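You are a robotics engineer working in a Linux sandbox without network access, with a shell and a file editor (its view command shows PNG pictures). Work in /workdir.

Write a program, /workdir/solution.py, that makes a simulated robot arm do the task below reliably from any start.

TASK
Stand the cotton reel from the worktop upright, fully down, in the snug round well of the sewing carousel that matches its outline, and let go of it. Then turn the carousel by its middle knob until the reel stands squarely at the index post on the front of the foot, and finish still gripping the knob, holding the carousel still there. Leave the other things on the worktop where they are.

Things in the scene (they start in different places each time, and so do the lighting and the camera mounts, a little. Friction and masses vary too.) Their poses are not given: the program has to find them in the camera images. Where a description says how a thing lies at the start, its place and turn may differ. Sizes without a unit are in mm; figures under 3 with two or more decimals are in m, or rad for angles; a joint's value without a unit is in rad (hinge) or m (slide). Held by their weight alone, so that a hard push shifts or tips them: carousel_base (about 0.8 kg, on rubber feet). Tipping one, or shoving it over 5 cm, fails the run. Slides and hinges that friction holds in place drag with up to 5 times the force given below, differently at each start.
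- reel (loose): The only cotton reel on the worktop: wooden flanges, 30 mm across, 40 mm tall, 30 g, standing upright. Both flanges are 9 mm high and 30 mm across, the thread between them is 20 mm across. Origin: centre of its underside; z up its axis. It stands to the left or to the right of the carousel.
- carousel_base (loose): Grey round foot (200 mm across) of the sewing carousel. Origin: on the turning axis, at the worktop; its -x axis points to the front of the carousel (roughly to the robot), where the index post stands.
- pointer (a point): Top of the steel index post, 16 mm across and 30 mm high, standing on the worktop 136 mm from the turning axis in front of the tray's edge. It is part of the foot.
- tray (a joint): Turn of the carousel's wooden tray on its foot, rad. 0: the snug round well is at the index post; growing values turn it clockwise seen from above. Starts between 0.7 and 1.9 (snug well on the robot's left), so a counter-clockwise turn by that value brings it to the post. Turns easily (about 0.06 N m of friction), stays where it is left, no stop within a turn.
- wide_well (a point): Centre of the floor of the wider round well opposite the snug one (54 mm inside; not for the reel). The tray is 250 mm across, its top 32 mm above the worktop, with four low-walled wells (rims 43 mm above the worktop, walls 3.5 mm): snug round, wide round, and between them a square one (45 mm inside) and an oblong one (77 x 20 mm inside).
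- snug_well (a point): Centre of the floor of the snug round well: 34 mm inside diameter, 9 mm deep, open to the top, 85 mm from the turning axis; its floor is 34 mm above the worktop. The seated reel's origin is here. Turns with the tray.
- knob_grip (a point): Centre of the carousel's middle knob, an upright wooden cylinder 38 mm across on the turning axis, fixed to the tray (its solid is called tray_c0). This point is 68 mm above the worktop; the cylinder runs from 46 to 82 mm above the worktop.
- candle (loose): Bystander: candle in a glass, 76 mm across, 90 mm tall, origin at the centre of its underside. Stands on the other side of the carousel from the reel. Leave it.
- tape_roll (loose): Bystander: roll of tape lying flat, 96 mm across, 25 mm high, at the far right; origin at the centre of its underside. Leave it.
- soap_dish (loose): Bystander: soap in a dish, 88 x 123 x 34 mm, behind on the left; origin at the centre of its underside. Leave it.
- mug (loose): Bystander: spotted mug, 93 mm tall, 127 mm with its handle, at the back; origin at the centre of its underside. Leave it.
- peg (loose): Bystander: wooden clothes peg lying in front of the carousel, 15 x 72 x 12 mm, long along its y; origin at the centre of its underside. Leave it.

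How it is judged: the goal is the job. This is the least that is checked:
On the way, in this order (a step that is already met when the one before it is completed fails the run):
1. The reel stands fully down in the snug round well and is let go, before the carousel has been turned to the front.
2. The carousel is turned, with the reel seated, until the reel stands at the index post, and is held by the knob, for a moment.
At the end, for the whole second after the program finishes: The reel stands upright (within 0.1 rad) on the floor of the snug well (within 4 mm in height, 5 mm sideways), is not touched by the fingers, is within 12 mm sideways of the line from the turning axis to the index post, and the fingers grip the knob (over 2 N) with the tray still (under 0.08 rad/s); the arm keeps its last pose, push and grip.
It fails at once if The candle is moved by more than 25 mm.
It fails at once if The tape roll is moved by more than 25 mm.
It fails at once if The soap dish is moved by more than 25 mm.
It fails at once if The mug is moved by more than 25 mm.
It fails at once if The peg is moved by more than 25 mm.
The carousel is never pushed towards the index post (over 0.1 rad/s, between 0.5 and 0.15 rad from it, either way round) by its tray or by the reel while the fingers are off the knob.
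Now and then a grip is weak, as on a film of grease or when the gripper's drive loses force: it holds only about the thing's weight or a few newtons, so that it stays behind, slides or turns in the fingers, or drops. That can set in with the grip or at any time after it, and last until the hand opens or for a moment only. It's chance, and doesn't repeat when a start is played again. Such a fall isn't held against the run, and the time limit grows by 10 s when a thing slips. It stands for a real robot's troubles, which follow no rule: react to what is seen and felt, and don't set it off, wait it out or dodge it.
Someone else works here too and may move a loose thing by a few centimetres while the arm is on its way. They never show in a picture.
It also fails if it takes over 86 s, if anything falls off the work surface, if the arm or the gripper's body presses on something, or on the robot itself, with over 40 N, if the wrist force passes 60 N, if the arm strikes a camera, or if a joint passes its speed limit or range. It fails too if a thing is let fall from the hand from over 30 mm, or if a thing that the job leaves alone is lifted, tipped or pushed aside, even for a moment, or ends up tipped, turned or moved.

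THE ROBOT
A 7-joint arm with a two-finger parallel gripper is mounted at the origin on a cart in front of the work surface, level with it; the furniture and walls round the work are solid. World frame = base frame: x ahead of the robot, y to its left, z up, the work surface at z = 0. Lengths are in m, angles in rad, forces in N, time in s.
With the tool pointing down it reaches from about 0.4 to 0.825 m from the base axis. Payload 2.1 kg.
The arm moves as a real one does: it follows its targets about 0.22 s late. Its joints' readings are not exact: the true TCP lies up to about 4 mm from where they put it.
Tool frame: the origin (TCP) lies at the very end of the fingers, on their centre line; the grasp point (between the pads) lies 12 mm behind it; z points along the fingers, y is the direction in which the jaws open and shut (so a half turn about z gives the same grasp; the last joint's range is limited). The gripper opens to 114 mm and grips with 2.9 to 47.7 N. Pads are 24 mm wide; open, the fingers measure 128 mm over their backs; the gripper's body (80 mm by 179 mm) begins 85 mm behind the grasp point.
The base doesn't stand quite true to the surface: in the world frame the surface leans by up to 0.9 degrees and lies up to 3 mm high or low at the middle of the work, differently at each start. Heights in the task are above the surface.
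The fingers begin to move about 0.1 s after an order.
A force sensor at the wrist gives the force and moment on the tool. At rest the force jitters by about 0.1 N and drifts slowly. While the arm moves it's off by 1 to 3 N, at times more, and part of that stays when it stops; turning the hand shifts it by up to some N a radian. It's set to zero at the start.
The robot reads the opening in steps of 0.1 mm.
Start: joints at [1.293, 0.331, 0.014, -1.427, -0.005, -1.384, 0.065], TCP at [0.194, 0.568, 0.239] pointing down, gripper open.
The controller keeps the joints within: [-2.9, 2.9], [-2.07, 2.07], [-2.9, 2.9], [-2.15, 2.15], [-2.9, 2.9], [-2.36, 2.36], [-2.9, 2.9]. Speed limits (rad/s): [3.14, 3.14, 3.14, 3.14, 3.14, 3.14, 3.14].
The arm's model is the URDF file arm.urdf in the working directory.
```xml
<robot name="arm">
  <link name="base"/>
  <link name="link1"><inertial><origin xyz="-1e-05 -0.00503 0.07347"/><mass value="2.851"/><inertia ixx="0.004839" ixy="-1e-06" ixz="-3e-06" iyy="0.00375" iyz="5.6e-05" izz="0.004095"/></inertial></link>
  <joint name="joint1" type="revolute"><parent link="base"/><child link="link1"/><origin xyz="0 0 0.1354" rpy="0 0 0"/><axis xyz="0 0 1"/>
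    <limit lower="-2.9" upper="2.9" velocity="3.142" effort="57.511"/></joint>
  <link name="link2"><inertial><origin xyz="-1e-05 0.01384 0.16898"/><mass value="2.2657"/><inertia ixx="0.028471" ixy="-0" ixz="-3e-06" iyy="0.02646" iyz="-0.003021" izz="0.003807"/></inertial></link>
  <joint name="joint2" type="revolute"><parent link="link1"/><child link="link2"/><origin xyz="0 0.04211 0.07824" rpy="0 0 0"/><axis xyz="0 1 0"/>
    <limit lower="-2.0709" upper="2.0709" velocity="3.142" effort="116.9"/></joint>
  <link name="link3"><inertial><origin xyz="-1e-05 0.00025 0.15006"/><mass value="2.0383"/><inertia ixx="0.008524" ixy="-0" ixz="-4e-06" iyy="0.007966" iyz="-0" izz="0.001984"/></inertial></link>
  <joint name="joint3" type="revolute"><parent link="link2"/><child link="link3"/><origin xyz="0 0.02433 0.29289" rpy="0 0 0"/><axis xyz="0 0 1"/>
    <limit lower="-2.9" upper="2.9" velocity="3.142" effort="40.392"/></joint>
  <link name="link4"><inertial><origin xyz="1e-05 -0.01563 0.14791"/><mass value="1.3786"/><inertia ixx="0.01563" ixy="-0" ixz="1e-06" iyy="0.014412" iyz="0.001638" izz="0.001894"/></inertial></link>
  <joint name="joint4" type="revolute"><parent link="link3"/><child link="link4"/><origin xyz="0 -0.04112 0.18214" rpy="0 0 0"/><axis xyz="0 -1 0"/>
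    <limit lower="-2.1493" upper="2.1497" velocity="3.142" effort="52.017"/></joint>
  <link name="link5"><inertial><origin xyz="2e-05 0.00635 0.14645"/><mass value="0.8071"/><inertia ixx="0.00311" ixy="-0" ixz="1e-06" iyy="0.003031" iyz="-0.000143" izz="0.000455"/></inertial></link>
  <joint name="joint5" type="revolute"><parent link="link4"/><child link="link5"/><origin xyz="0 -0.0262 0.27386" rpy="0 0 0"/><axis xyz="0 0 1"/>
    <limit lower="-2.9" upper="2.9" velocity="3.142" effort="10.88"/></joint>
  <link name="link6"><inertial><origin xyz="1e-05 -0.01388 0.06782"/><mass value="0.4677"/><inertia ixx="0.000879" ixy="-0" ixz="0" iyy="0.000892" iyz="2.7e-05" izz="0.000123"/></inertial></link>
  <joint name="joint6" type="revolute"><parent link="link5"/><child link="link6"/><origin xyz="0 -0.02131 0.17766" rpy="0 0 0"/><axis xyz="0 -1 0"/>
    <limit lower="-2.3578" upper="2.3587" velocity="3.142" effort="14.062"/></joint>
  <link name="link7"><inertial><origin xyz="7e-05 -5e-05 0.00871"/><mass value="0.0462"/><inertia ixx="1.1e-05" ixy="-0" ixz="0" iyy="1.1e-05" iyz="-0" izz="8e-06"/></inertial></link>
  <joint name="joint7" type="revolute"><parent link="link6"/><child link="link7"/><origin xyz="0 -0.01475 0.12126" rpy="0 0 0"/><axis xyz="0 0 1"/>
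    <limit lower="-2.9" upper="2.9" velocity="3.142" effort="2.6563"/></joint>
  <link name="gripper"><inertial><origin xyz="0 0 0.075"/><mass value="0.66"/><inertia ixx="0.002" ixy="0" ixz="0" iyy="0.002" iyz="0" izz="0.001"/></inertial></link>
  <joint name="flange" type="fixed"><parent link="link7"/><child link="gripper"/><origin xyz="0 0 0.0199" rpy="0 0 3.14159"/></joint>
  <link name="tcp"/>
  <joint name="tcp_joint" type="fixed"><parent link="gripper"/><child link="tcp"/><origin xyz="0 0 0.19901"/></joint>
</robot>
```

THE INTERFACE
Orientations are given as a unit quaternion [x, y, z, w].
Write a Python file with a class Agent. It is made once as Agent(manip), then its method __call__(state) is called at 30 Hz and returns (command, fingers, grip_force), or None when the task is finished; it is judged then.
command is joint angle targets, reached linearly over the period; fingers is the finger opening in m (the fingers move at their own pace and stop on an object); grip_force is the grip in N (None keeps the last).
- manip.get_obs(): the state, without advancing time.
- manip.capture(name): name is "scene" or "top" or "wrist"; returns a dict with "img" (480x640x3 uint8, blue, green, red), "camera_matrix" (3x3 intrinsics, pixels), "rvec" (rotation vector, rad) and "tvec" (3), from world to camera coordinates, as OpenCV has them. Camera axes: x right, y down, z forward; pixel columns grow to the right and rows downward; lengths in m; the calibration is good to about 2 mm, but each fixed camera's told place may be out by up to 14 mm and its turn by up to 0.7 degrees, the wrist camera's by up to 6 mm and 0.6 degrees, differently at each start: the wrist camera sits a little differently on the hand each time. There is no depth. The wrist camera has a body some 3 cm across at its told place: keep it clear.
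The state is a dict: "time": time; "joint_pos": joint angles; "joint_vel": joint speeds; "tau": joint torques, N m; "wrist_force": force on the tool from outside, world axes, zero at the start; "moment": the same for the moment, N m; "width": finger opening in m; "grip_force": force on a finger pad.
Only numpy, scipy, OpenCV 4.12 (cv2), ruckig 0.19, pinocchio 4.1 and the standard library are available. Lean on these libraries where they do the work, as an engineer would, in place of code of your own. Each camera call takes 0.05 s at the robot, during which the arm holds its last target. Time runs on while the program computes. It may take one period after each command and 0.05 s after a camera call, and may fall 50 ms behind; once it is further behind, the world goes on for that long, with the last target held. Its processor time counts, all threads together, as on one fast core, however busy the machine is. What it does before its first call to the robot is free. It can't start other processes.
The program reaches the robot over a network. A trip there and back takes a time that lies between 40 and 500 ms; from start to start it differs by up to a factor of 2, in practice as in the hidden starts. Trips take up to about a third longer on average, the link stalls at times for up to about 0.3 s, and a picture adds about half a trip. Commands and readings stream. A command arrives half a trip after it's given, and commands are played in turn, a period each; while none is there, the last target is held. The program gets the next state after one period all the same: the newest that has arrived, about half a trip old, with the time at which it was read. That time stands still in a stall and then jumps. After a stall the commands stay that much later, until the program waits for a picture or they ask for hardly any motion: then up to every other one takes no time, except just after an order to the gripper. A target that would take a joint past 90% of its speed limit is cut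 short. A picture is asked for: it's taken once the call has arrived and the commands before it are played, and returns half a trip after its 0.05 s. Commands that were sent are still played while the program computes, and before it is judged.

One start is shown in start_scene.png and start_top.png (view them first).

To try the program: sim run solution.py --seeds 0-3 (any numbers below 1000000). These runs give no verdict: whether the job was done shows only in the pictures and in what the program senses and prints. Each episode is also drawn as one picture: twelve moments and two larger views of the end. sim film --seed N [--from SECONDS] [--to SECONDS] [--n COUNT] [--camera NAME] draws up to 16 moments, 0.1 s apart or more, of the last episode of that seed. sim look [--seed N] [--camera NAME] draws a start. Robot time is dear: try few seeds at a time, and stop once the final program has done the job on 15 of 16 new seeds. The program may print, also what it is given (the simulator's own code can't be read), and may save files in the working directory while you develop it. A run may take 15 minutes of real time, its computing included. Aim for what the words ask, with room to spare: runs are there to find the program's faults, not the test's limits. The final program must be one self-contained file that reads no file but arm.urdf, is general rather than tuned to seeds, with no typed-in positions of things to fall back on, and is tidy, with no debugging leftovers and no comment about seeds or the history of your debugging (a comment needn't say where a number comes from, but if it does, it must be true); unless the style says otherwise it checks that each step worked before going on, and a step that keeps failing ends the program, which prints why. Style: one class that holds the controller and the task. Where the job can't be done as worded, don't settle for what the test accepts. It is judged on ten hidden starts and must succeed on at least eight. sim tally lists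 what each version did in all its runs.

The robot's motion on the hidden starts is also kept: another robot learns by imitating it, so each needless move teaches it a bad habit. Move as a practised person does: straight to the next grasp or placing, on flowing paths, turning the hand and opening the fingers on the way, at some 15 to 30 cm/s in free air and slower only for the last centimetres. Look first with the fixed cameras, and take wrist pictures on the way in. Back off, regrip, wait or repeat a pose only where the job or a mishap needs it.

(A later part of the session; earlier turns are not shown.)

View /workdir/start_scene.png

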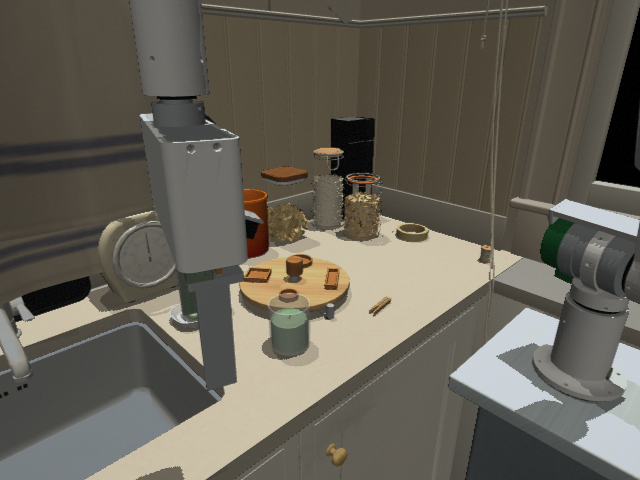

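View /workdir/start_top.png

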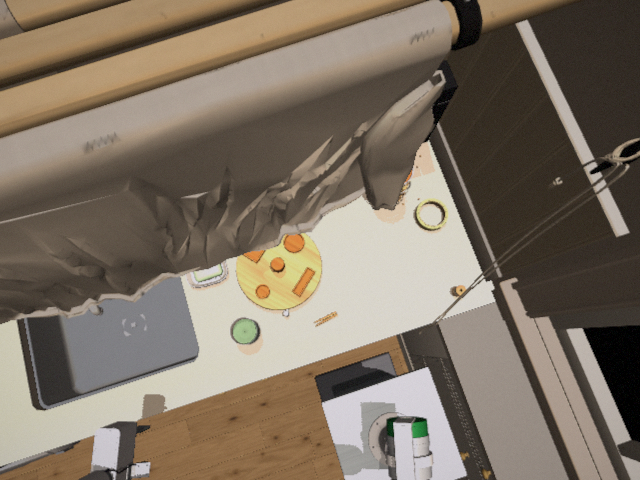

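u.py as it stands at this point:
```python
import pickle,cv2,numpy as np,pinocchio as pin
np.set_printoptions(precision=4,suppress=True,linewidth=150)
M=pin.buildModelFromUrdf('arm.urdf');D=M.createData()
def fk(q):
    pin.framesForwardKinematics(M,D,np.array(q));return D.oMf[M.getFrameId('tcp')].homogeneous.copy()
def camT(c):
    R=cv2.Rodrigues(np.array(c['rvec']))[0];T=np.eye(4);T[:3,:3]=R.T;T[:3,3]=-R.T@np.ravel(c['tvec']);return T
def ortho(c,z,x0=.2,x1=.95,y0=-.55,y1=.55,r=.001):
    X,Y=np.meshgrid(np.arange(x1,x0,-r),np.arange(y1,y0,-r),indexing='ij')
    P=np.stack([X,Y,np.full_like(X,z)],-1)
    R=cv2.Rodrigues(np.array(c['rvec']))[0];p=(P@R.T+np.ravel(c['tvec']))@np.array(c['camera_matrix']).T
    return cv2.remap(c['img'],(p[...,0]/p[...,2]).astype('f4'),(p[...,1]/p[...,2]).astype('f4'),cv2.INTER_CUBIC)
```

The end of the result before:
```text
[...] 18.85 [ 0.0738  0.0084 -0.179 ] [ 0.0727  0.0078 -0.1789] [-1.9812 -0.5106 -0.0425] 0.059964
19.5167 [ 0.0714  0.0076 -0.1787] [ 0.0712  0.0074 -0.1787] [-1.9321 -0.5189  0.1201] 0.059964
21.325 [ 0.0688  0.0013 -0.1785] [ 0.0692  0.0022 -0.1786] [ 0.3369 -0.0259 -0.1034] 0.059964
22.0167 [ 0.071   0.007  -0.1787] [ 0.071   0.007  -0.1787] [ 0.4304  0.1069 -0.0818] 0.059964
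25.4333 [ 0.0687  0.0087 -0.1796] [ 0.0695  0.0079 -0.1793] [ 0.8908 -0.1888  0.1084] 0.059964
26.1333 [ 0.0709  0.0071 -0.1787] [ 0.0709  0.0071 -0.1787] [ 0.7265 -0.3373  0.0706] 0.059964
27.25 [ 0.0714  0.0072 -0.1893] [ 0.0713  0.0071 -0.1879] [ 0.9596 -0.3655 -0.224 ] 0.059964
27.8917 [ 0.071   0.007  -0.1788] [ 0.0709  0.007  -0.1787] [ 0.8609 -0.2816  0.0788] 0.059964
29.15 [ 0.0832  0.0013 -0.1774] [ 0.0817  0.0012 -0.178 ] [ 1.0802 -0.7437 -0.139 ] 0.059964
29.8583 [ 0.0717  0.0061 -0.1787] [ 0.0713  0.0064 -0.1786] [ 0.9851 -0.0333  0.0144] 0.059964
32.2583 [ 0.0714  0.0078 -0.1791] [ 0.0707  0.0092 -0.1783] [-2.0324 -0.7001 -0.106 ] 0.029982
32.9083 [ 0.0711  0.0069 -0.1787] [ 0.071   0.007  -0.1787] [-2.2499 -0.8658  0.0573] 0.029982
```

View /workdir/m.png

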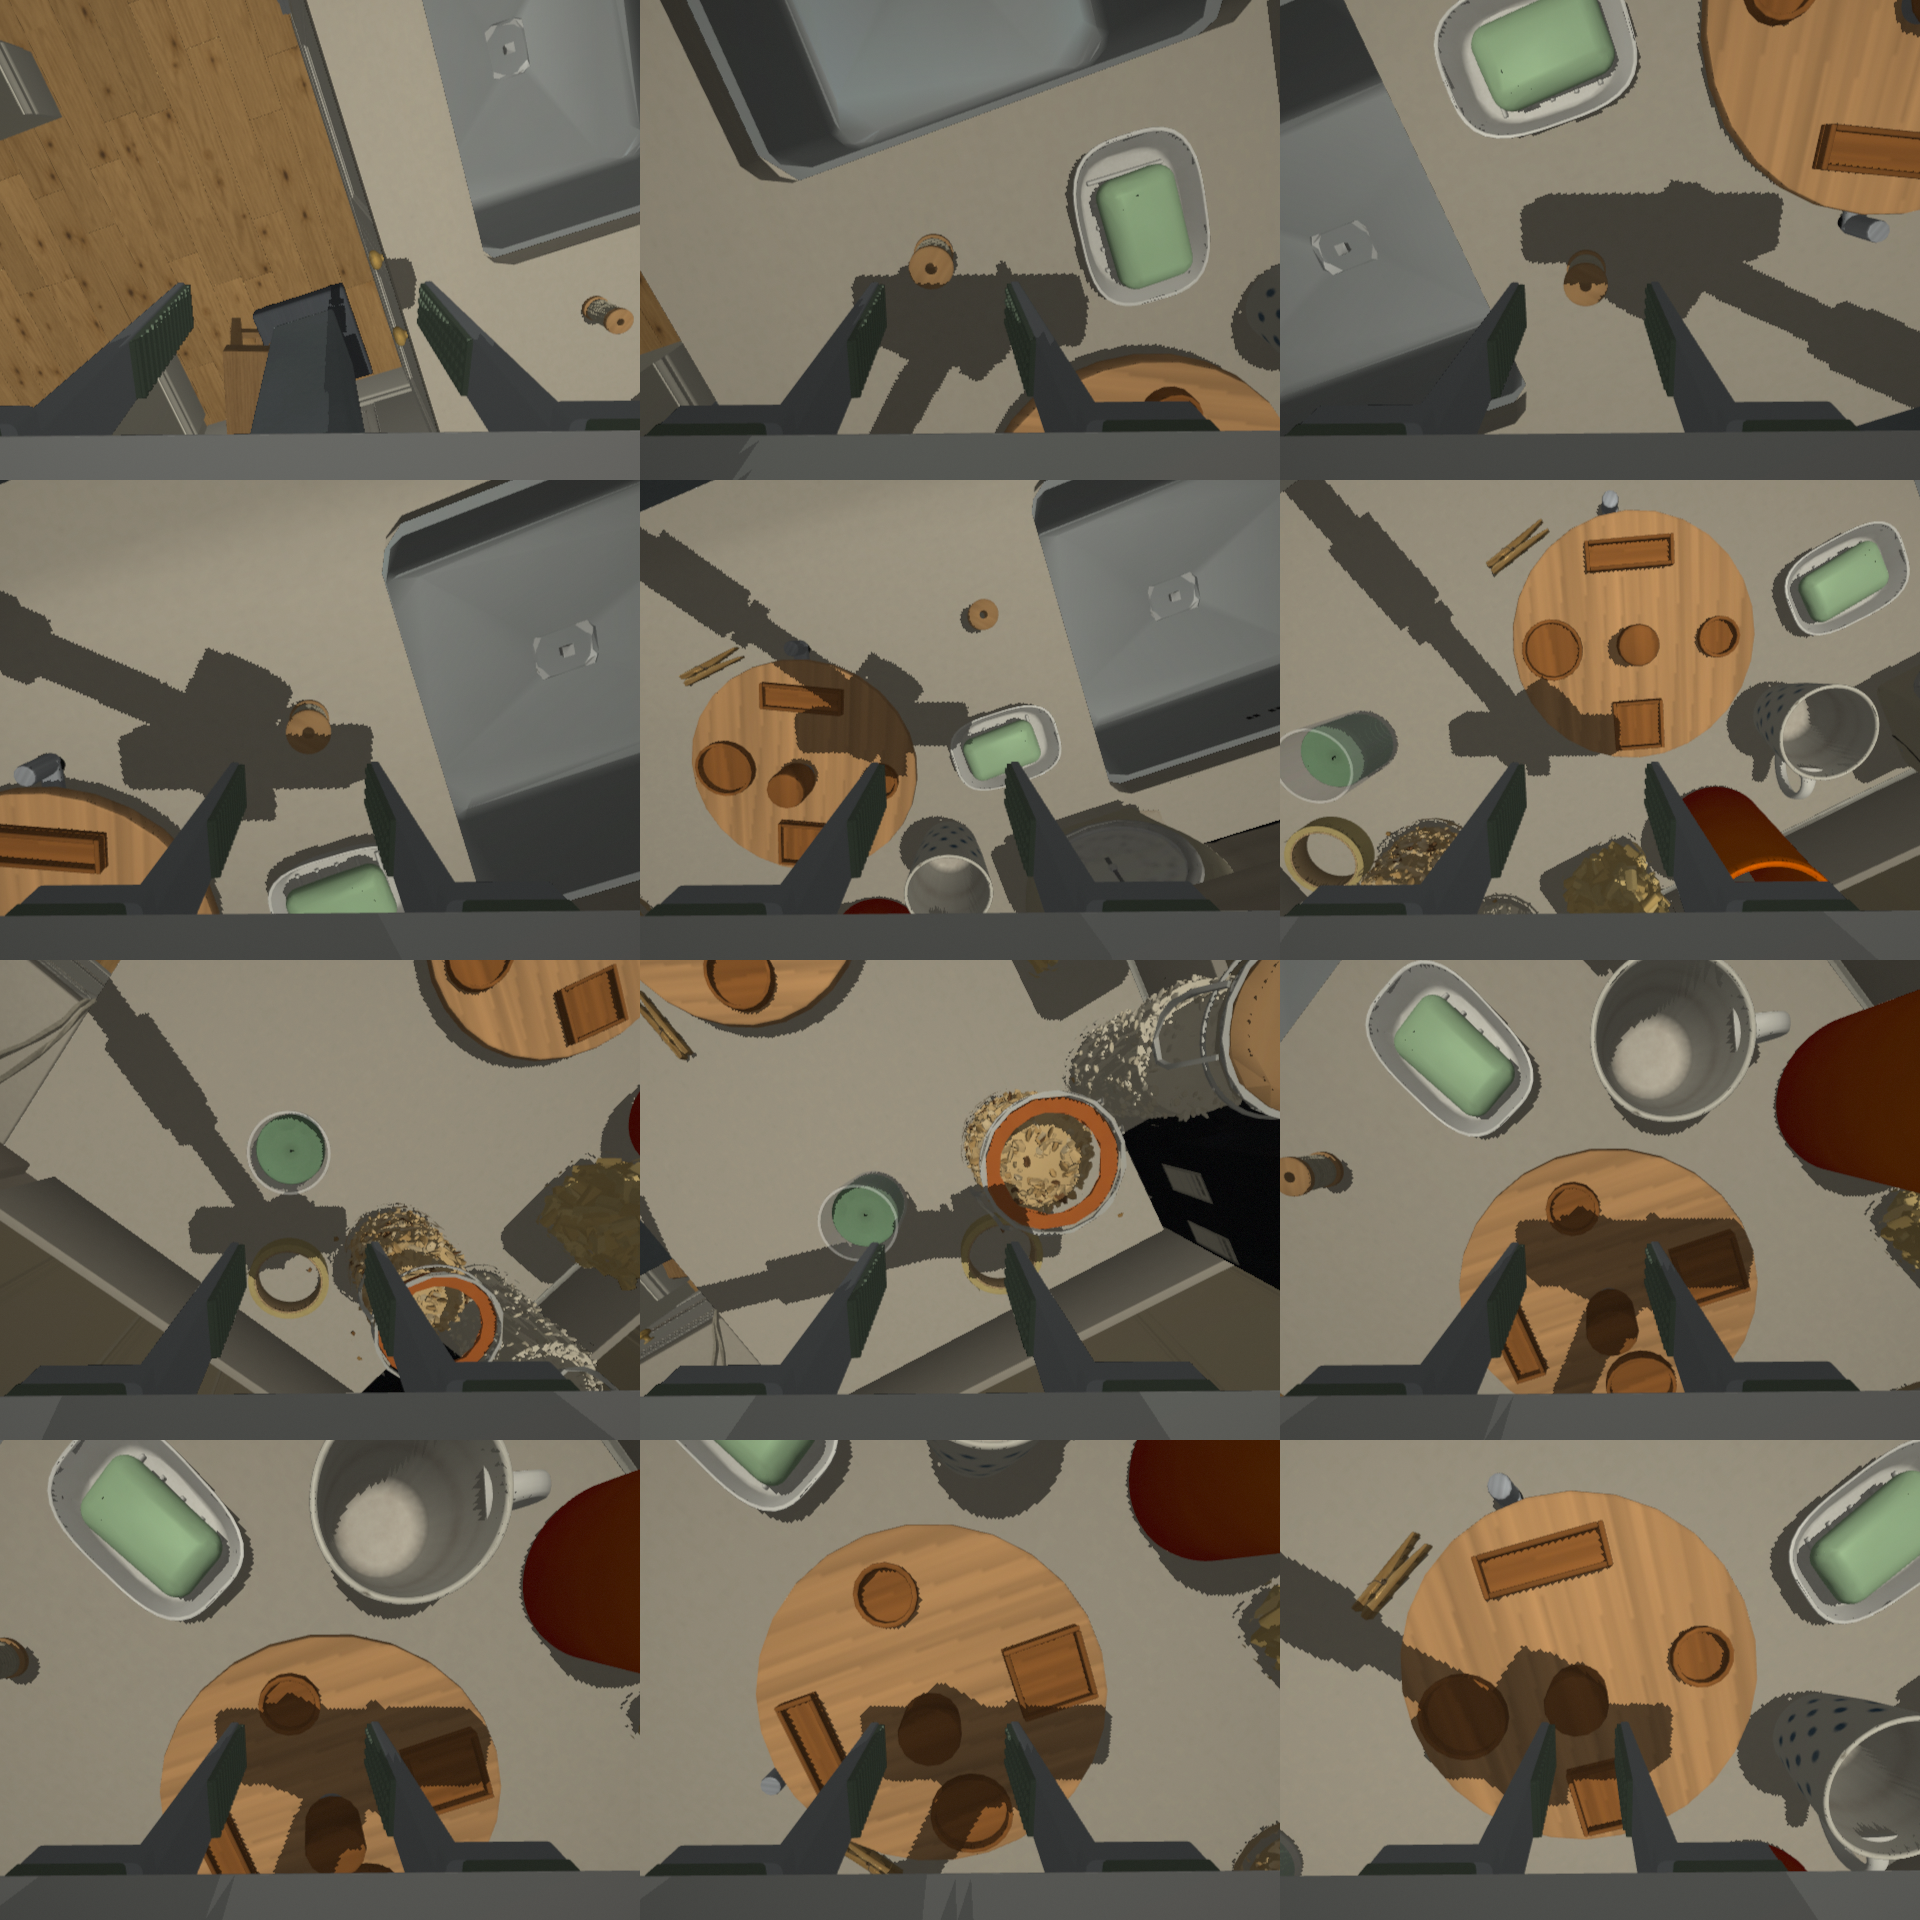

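```bash
cd /workdir; python3 -c "
from u import *
log,P=pickle.load(open('data/survey.pkl','rb'))
O=[]
for i,(u,v) in ((3,(200,210)),(5,(210,220)),(17,(200,200)),(19,(200,200))):
    o=P[i][0]['img'][v:v+160,u:u+220]
    f=o.astype('f4')+2
    w=np.log(f[...,2]/f[...,0])
    g=(255*(o/255.)**.6).astype('u1')
    O.append(cv2.resize(np.hstack([g,cv2.applyColorMap(np.clip(w*130+20,0,255).astype('u1'),cv2.COLORMAP_TURBO)]),None,fx=4,fy=4,interpolation=cv2.INTER_NEAREST))
cv2.imwrite('m.png',np.vstack(O[:3]))
im=P[17][0]['img'].astype(float)
for n,(u,v) in dict(tray=(330,230),traysh=(350,270),well=(290,250),wellsh=(290,272),top=(100,300),fing=(190,380),pad=(230,340)).items(): p=im[v-2:v+3,u-2:u+3].reshape(-1,3);print(n,p.mean(0),p.std(0))
T=np.array([np.linalg.inv(fk(P[i][2]))@camT(P[i][0]) for i in(0,4,6,14)]);np.set_printoptions(precision=5);print(T.mean(0),T.std(0))
for st,q,w in log[70:125:2]: print(st['time'],fk(q)[:3,3],fk(st['joint_pos'])[:3,3],st['wrist_force'])
print([(round(s['time'],2),round(s['width'],4)) for s,q,w in log[:30]])
"
```

View /workdir/m.png

```text
tray [ 80.28 125.8  168.2 ] [0.7222 0.8    0.8485]
traysh [33.76 53.12 70.84] [1.3647 1.9041 2.2393]
well [ 33.56  69.44 111.4 ] [ 5.7416 11.8931 19.308 ]
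wellsh [17.96 37.16 59.52] [1.6848 0.88   0.8542]
top [116.96 134.52 141.6 ] [0.5987 0.7547 0.4899]
fing [50.72 50.44 49.12] [0.8256 0.6375 0.9928]
pad [34.76 42.52 36.2 ] [1.3647 1.5523 1.4967]
[[ 0.00095 -0.97013 -0.24259  0.07097]
 [ 1.       0.00032  0.00263  0.007  ]
 [-0.00248 -0.24259  0.97013 -0.1787 ]
 [ 0.       0.       0.       1.     ]] [[0.0004  0.00002 0.00006 0.00002]
 [0.      0.00039 0.0002  0.00003]
 [0.00017 0.00006 0.00002 0.00003]
 [0.      0.      0.      0.     ]]
2.5833 [0.48377 0.36088 0.10058] [0.44082 0.39045 0.12485] [ 0.03409 -0.03654  0.03439]
2.6917 [0.48462 0.36027 0.10018] [0.45403 0.37922 0.11695] [-0.03782 -0.10105 -0.16211]
2.7583 [0.48495 0.36004 0.10002] [0.46042 0.37369 0.11246] [ 0.49818  0.44631 -0.7845 ]
2.8 [0.485 0.36  0.1  ] [0.46422 0.37129 0.11026] [ 0.46411 -0.12022 -0.70472]
3.325 [0.485 0.36  0.1  ] [0.48415 0.36067 0.10027] [ 0.03901 -0.06055 -0.05867]
3.3917 [0.485 0.36  0.1  ] [0.48439 0.36056 0.10016] [-0.07722  0.02538  0.07258]
3.45 [0.485 0.36  0.1  ] [0.48448 0.36054 0.10011] [-0.13062  0.05932 -0.05021]
3.5 [0.485 0.36  0.1  ] [0.48447 0.36063 0.10009] [-0.07432  0.17976 -0.04447]
4.0083 [0.485 0.36  0.1  ] [0.48475 0.36034 0.10001] [-0.08395  0.26017 -0.10141]
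4.0583 [0.485 0.36  0.1  ] [0.48484 0.36025 0.10002] [-0.08624  0.18329  0.06503]
4.15 [0.485 0.36  0.1  ] [0.4849  0.36014 0.10002] [-0.26151  0.27208 -0.00938]
4.2083 [0.485 0.36  0.1  ] [0.48494 0.3601  0.10002] [-0.12477  0.11555 -0.08499]
4.275 [0.485 0.36  0.1  ] [0.48495 0.36008 0.10002] [-0.03412  0.17647  0.0273 ]
4.35 [0.485 0.36  0.1  ] [0.485   0.36001 0.10002] [-0.10176  0.04511 -0.06756]
4.4167 [0.485 0.36  0.1  ] [0.48511 0.35989 0.10003] [-0.1334   0.27602 -0.08557]
4.45 [0.485 0.36  0.1  ] [0.48512 0.35987 0.10003] [ 0.01032  0.23517 -0.20748]
4.5167 [0.485 0.36  0.1  ] [0.4851  0.35991 0.09998] [-0.03235  0.17137 -0.17004]
4.6167 [0.485 0.36  0.1  ] [0.48524 0.35985 0.09984] [-0.1416  -0.0501  -0.11337]
4.6833 [0.485 0.36  0.1  ] [0.48543 0.35972 0.09988] [-0.18737 -0.48125  0.24708]
4.7417 [0.485 0.36  0.1  ] [0.48552 0.35964 0.09988] [ 0.1817  -0.25636  0.06295]
4.8 [0.485 0.36  0.1  ] [0.48558 0.3596  0.09988] [ 0.07687 -0.11305 -0.34105]
4.8667 [0.485 0.36  0.1  ] [0.48562 0.3596  0.09986] [ 0.46411 -0.313    0.07911]
4.9167 [0.485 0.36  0.1  ] [0.48565 0.35961 0.09985] [ 0.73009 -0.0066   0.13954]
5.0083 [0.485 0.36  0.1  ] [0.48569 0.35965 0.09984] [ 1.05432 -0.48696 -0.05047]
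5.075 [0.485 0.36  0.1  ] [0.48572 0.35969 0.09985] [ 0.78877 -0.7073  -0.6595 ]
5.15 [0.485 0.36  0.1  ] [0.48576 0.35973 0.09984] [-0.10548 -0.7471  -0.71084]
5.2167 [0.485 0.36  0.1  ] [0.48579 0.35977 0.09983] [ 1.65747 -1.12907  0.10287]
5.275 [0.485 0.36  0.1  ] [0.48581 0.35981 0.09982] [ 1.19423 -1.23456 -0.21589]
[(0.0, 0.1135), (0.31, 0.1135), (0.34, 0.1135), (0.38, 0.1135), (0.42, 0.1135), (0.46, 0.1135), (0.49, 0.1135), (0.52, 0.1135), (0.55, 0.1135), (0.6, 0.1135), (0.62, 0.1135), (0.66, 0.1119), (0.68, 0.1098), (0.71, 0.1072), (0.72, 0.1061), (0.77, 0.1), (0.8, 0.0956), (0.87, 0.0868), (0.89, 0.0833), (0.93, 0.0789), (0.97, 0.0733), (1.0, 0.0687), (1.02, 0.0666), (1.05, 0.0633), (1.07, 0.0619), (1.11, 0.061), (1.16, 0.0603), (1.19, 0.0602), (1.2, 0.0602), (1.23, 0.0601)]
```

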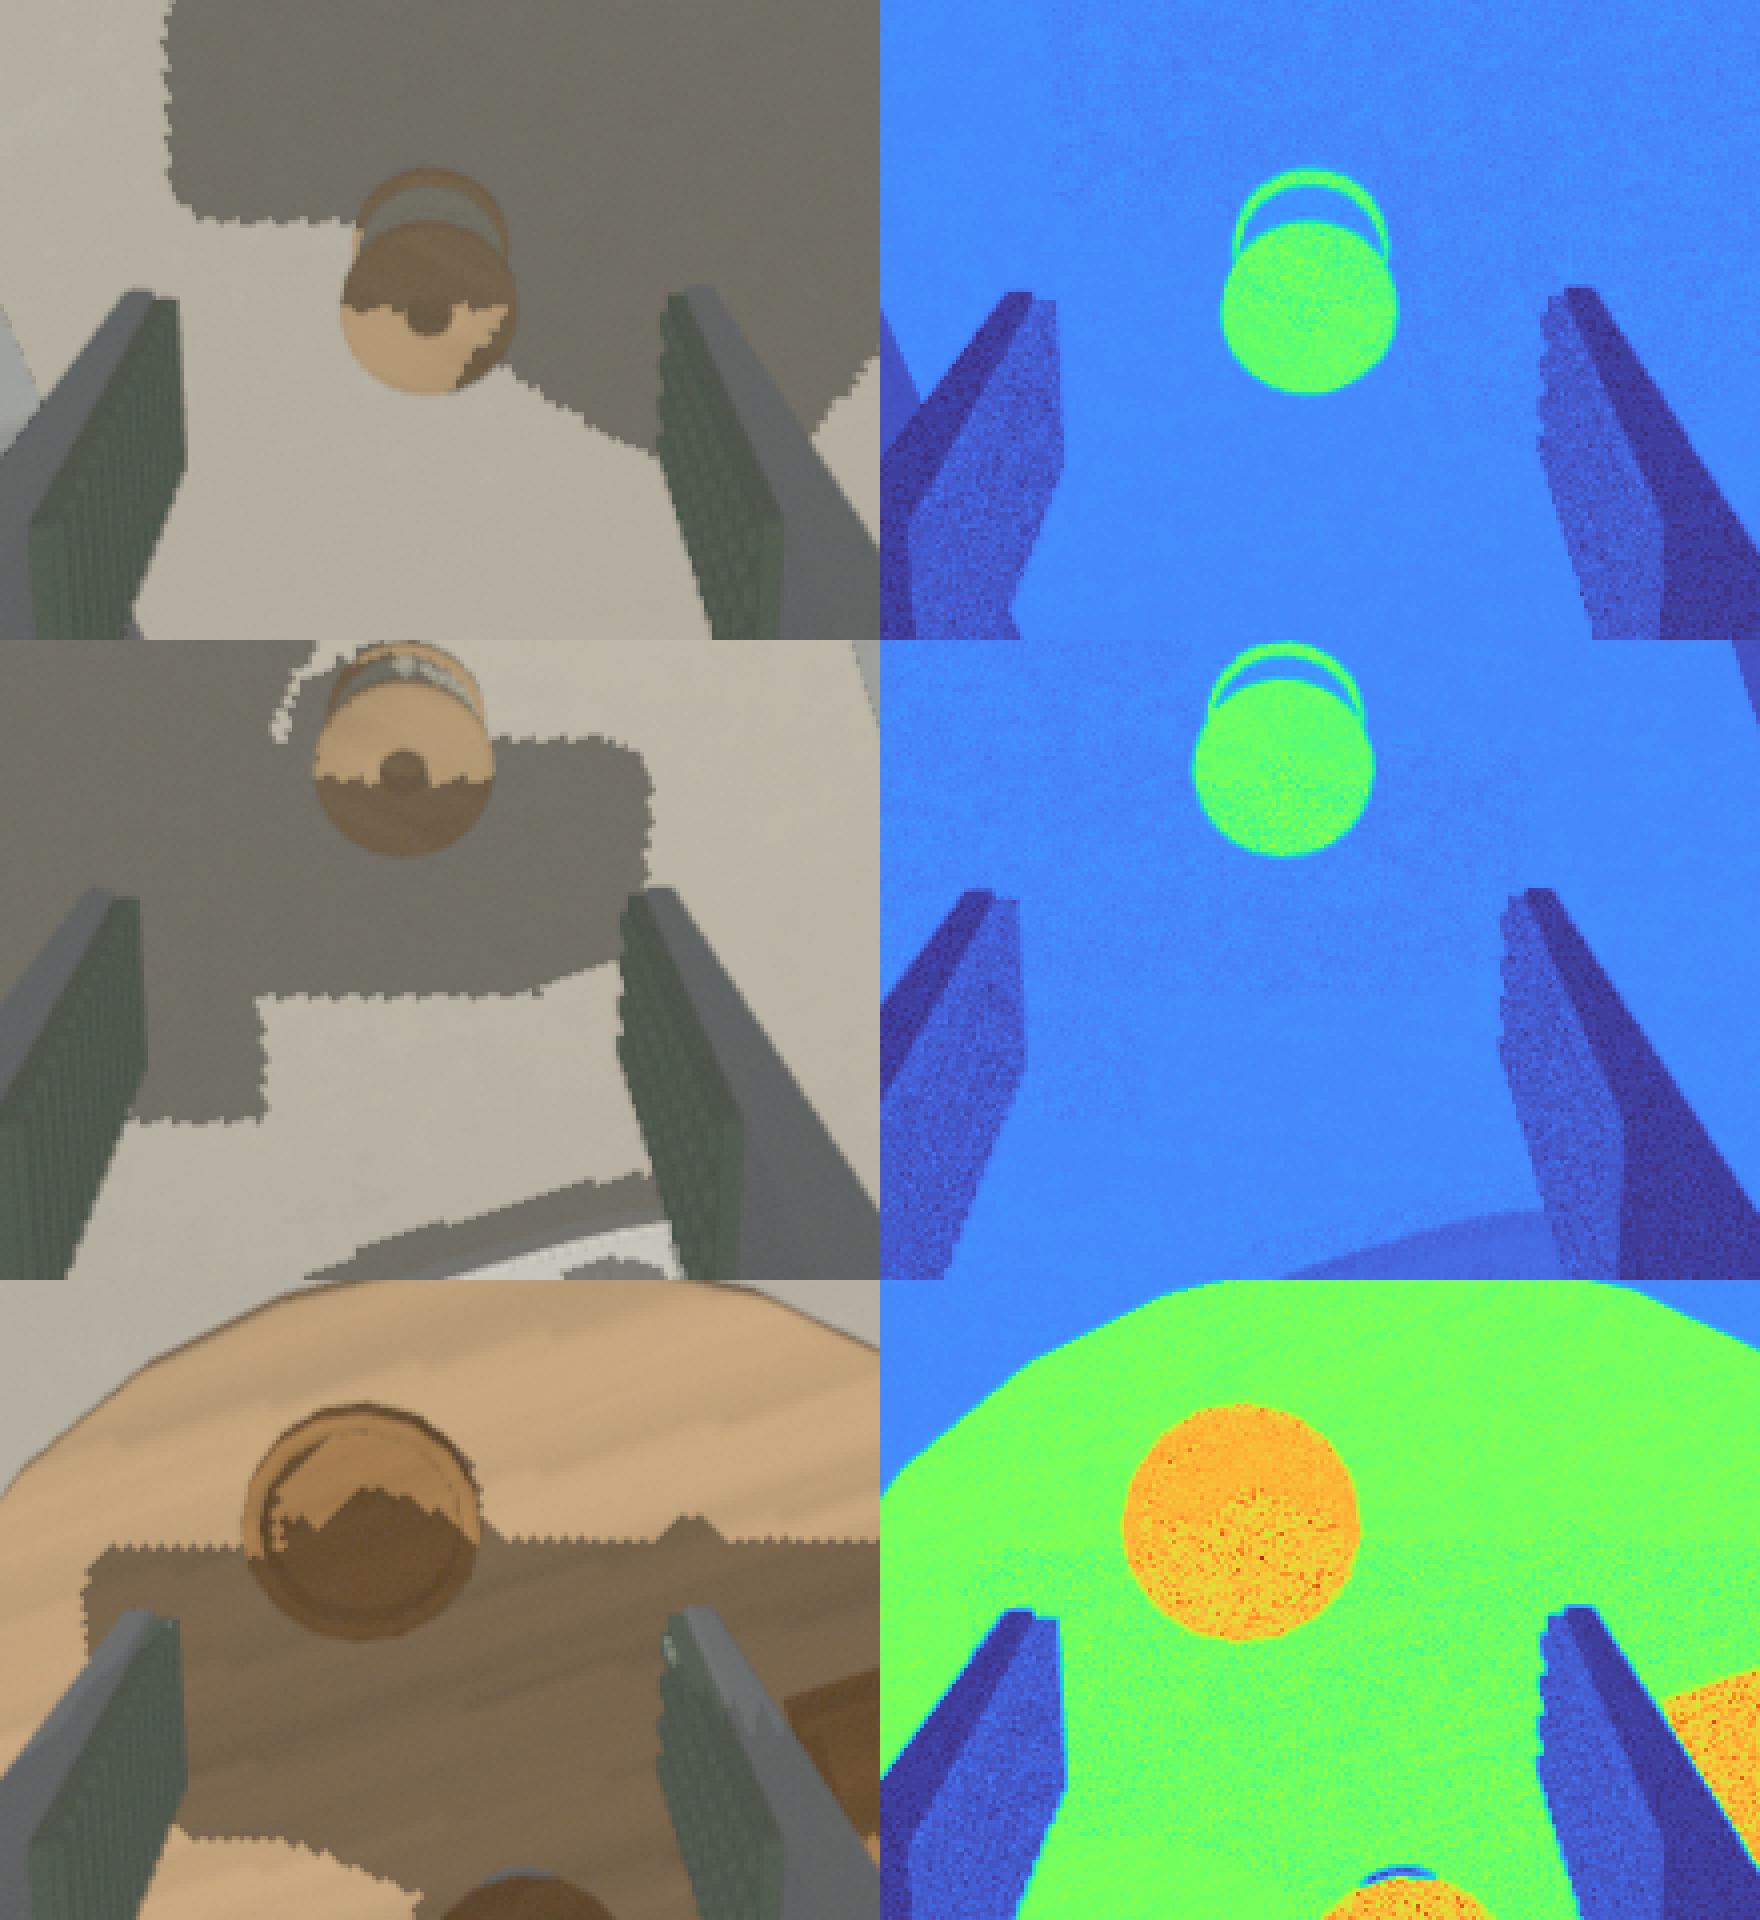

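```bash
cd /workdir; cat > cal.py <<'E'
from u import *
from scipy.optimize import least_squares
from scipy.ndimage import map_coordinates
log,P=pickle.load(open('data/survey.pkl','rb'))
K=np.array(P[0][0]['camera_matrix'])
def W(im): f=im.astype('f4')+2;return np.log(f[...,2]/f[...,0])
def se(v):
    T=np.eye(4);T[:3,:3]=pin.exp3(np.array(v[3:6]));T[:3,3]=v[:3];return T
def proj(T,p):
    c=(p@T[:3,:3].T+T[:3,3])@K.T;return c[:,:2]/c[:,2:]
def circ(c,r,n):
    a=np.arange(n)*2*np.pi/n;N=np.c_[np.cos(a),np.sin(a)];return c+r*N,N
def box(c,a,b):
    t=np.linspace(-.85,.85,10)[:,None];p=[];n=[]
    for N,h,l in(((1,0),a,b),((-1,0),a,b),((0,1),b,a),((0,-1),b,a)):
        N=np.array(N,float);p.append(c+h*N+t*l*np.array([-N[1],N[0]]));n.append(np.tile(N,(10,1)))
    return np.vstack(p),np.vstack(n)
g0=np.array([.1246,.0205,.085,.0305,.026,.085,.042,.0135,.085,.019])
def model(g,eye,side=None):
    parts=[(circ(np.zeros(2),g[0],120),.022,.032),(circ(np.array([.085,0]),g[1],40),.032,.043),(circ(np.array([-g[2],0]),g[3],40),.032,.043),(box(np.array([0,-g[5]]),g[4],g[4]),.032,.043),(box(np.array([0,g[8]]),g[6],g[7]),.032,.043),(circ(np.zeros(2),g[9],40),.046,.082)]
    p=np.vstack([a[0][0] for a in parts]);n=np.vstack([a[0][1] for a in parts])
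    lo=np.concatenate([np.full(len(a[0][0]),a[1]) for a in parts]);hi=np.concatenate([np.full(len(a[0][0]),a[2]) for a in parts])
    if side is None: side=((eye[:2]-p)*n).sum(1)>0
    return np.c_[p,np.where(side,lo,hi)],np.c_[n,0*lo],side
def edges(w,T,p,n,reach):
    u=proj(T,p);t=proj(T,p+1e-4*np.cross([0,0,1],n))-u;d=np.c_[-t[:,1],t[:,0]];d/=np.linalg.norm(d,axis=1)[:,None]
    d*=np.sign(((proj(T,p+1e-4*n)-u)*d).sum(1))[:,None]
    s=np.arange(-reach-2,reach+2.01,.25);S=u[:,None]+s[None,:,None]*d[:,None]
    pr=map_coordinates(w,[S[...,1],S[...,0]],order=1,cval=np.nan);gr=np.nan_to_num(pr[:,:-8]-pr[:,8:]);k=gr[:,4:-4].argmax(1)+4
    idx=k[:,None]+np.arange(-4,5);G=np.maximum(np.take_along_axis(gr,idx,1),0)**2
    off=(G*s[4:-4][idx]).sum(1)/(G.sum(1)+1e-9)
    return u+off[:,None]*d,d,gr[np.arange(len(k)),k]>.15
ids=[9,11,15,17,19,21,22,8,10,16,18,20]
if __name__=='__main__':
  g=g0.copy();Ts={}
  Tw=se([.58,.118,0,0,0,np.radians(63)])
  for i in ids: Ts[i]=np.linalg.inv(camT(P[i][0]))@Tw
  for rnd in range(3):
    E={}
    for i in ids:
        w=cv2.GaussianBlur(W(P[i][0]['img']),(0,0),.7)
        for reach in((25,12,6,3) if rnd==0 else (2,)):
            T=Ts[i];p,n,side=model(g,np.linalg.inv(T)[:3,3]);e,d,ok=edges(w,T,p,n,reach)
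            r=least_squares(lambda v:np.r_[((proj(T@se(v),p)-e)*d).sum(1)[ok],v*reach*[1,1,10,30,30,1]],np.zeros(6),loss='cauchy',f_scale=reach/6);Ts[i]=T@se(r.x)
        E[i]=(e,d,ok,side)
    def res(x): return np.concatenate([((proj(Ts[i]@se(x[10+6*j:16+6*j]),model(x[:10],None,E[i][3])[0])-E[i][0])*E[i][1]).sum(1)[E[i][2]] for j,i in enumerate(ids)])
    r=least_squares(res,np.r_[g,np.zeros(6*len(ids))],loss='cauchy',f_scale=.3,x_scale=1e-3,max_nfev=15);g=r.x[:10]
    for j,i in enumerate(ids):Ts[i]=Ts[i]@se(r.x[10+6*j:16+6*j])
    print(g*1000,np.median(abs(r.fun)))
  for i in ids: T=camT(P[i][0])@Ts[i];print(i,T[:3,3]*1000,np.degrees(pin.rpy.matrixToRpy(T[:3,:3])),E[i][2].sum())
  st=[9,11,15,17,19,21,22]
  def res(x): return np.concatenate([(lambda D:np.r_[D[:3,3],pin.log3(D[:3,:3])*.1])(np.linalg.inv(Tw@se(x[6:]))@camT(P[i][0])@se(x[:6])@Ts[i]) for i in st]+[x[:3]*.05])
  r=least_squares(res,np.zeros(12));print(r.x*1000,r.fun[:-3].reshape(-1,6)*1000);np.save('data/he.npy',r.x)
  O=[]
  for i in (11,17,19,22):
    im=cv2.resize(P[i][0]['img'],None,fx=1.5,fy=1.5)
    for u in proj(Ts[i],model(g,None,E[i][3])[0]): cv2.circle(im,tuple(int(round(a*1.5+.25)) for a in u),1,(0,255,0),-1)
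    O.append(im)
  cv2.imwrite('m.png',np.vstack([np.hstack(O[:2]),np.hstack(O[2:])]))
E
python3 cal.py
```

View /workdir/m.png

```text
[123.9451  19.9439  83.5985  29.8299  25.6544  85.2854  41.8892  13.2015  85.2264  17.7038] 0.26694517008375873
[123.7544  19.8075  83.482   29.7651  25.6244  85.1406  41.793   13.1773  85.1407  17.493 ] 0.25378961820210466
[123.733   19.8019  83.4479  29.7725  25.6221  85.1119  41.784   13.1696  85.1288  17.4867] 0.24972721935966652
9 [572.3857 120.9346   1.8218] [ 0.305   0.2569 64.8287] 320
11 [568.5745 115.734    5.7395] [ 1.2113  1.3882 65.3176] 100
15 [565.3129 118.924    2.6665] [ 0.6308 -0.403  64.7879] 237
17 [565.5329 119.0862   2.7475] [ 0.6373 -0.6667 64.7408] 195
19 [565.3844 118.8223   2.5358] [ 0.6193 -0.4986 64.8053] 284
21 [572.1112 121.2577   2.3841] [ 0.3498 -0.066  64.7858] 290
22 [572.2149 121.3965   2.4392] [ 0.3512 -0.0362 64.7868] 292
8 [572.9239 122.3922   4.1424] [ 0.0552 -0.2339 64.8701] 266
10 [572.381  120.9258   1.8249] [ 0.3235  0.2455 64.8236] 320
16 [565.3394 118.977    2.75  ] [ 0.6214 -0.5129 64.7751] 235
18 [565.6298 119.2909   2.8341] [ 0.5968 -0.8608 64.6533] 185
20 [565.3691 118.7552   2.4707] [ 0.6004 -0.4069 64.8336] 289
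[-1.0557 -6.7506 -0.1964 -5.1553  2.3626  6.8256 -0.8835 12.6313  1.8852  5.9414  1.2671 26.4488] [[ 0.7597 -0.4149 -1.2379 -0.6091 -0.0205 -0.0608]
 [-3.6588 -1.1789  2.4266  0.876   2.1715  0.7561]
 [-0.0623  0.062   0.1468  0.3037 -0.2073 -0.1286]
 [ 0.3575 -0.0004  0.2506  0.3159 -0.6678 -0.2065]
 [ 0.0886 -0.3333 -0.3285  0.2845 -0.3751 -0.0984]
 [ 1.2627  0.9252 -0.6511 -0.5912 -0.4653 -0.1316]
 [ 1.2526  0.9403 -0.6065 -0.5798 -0.4354 -0.1303]]
```

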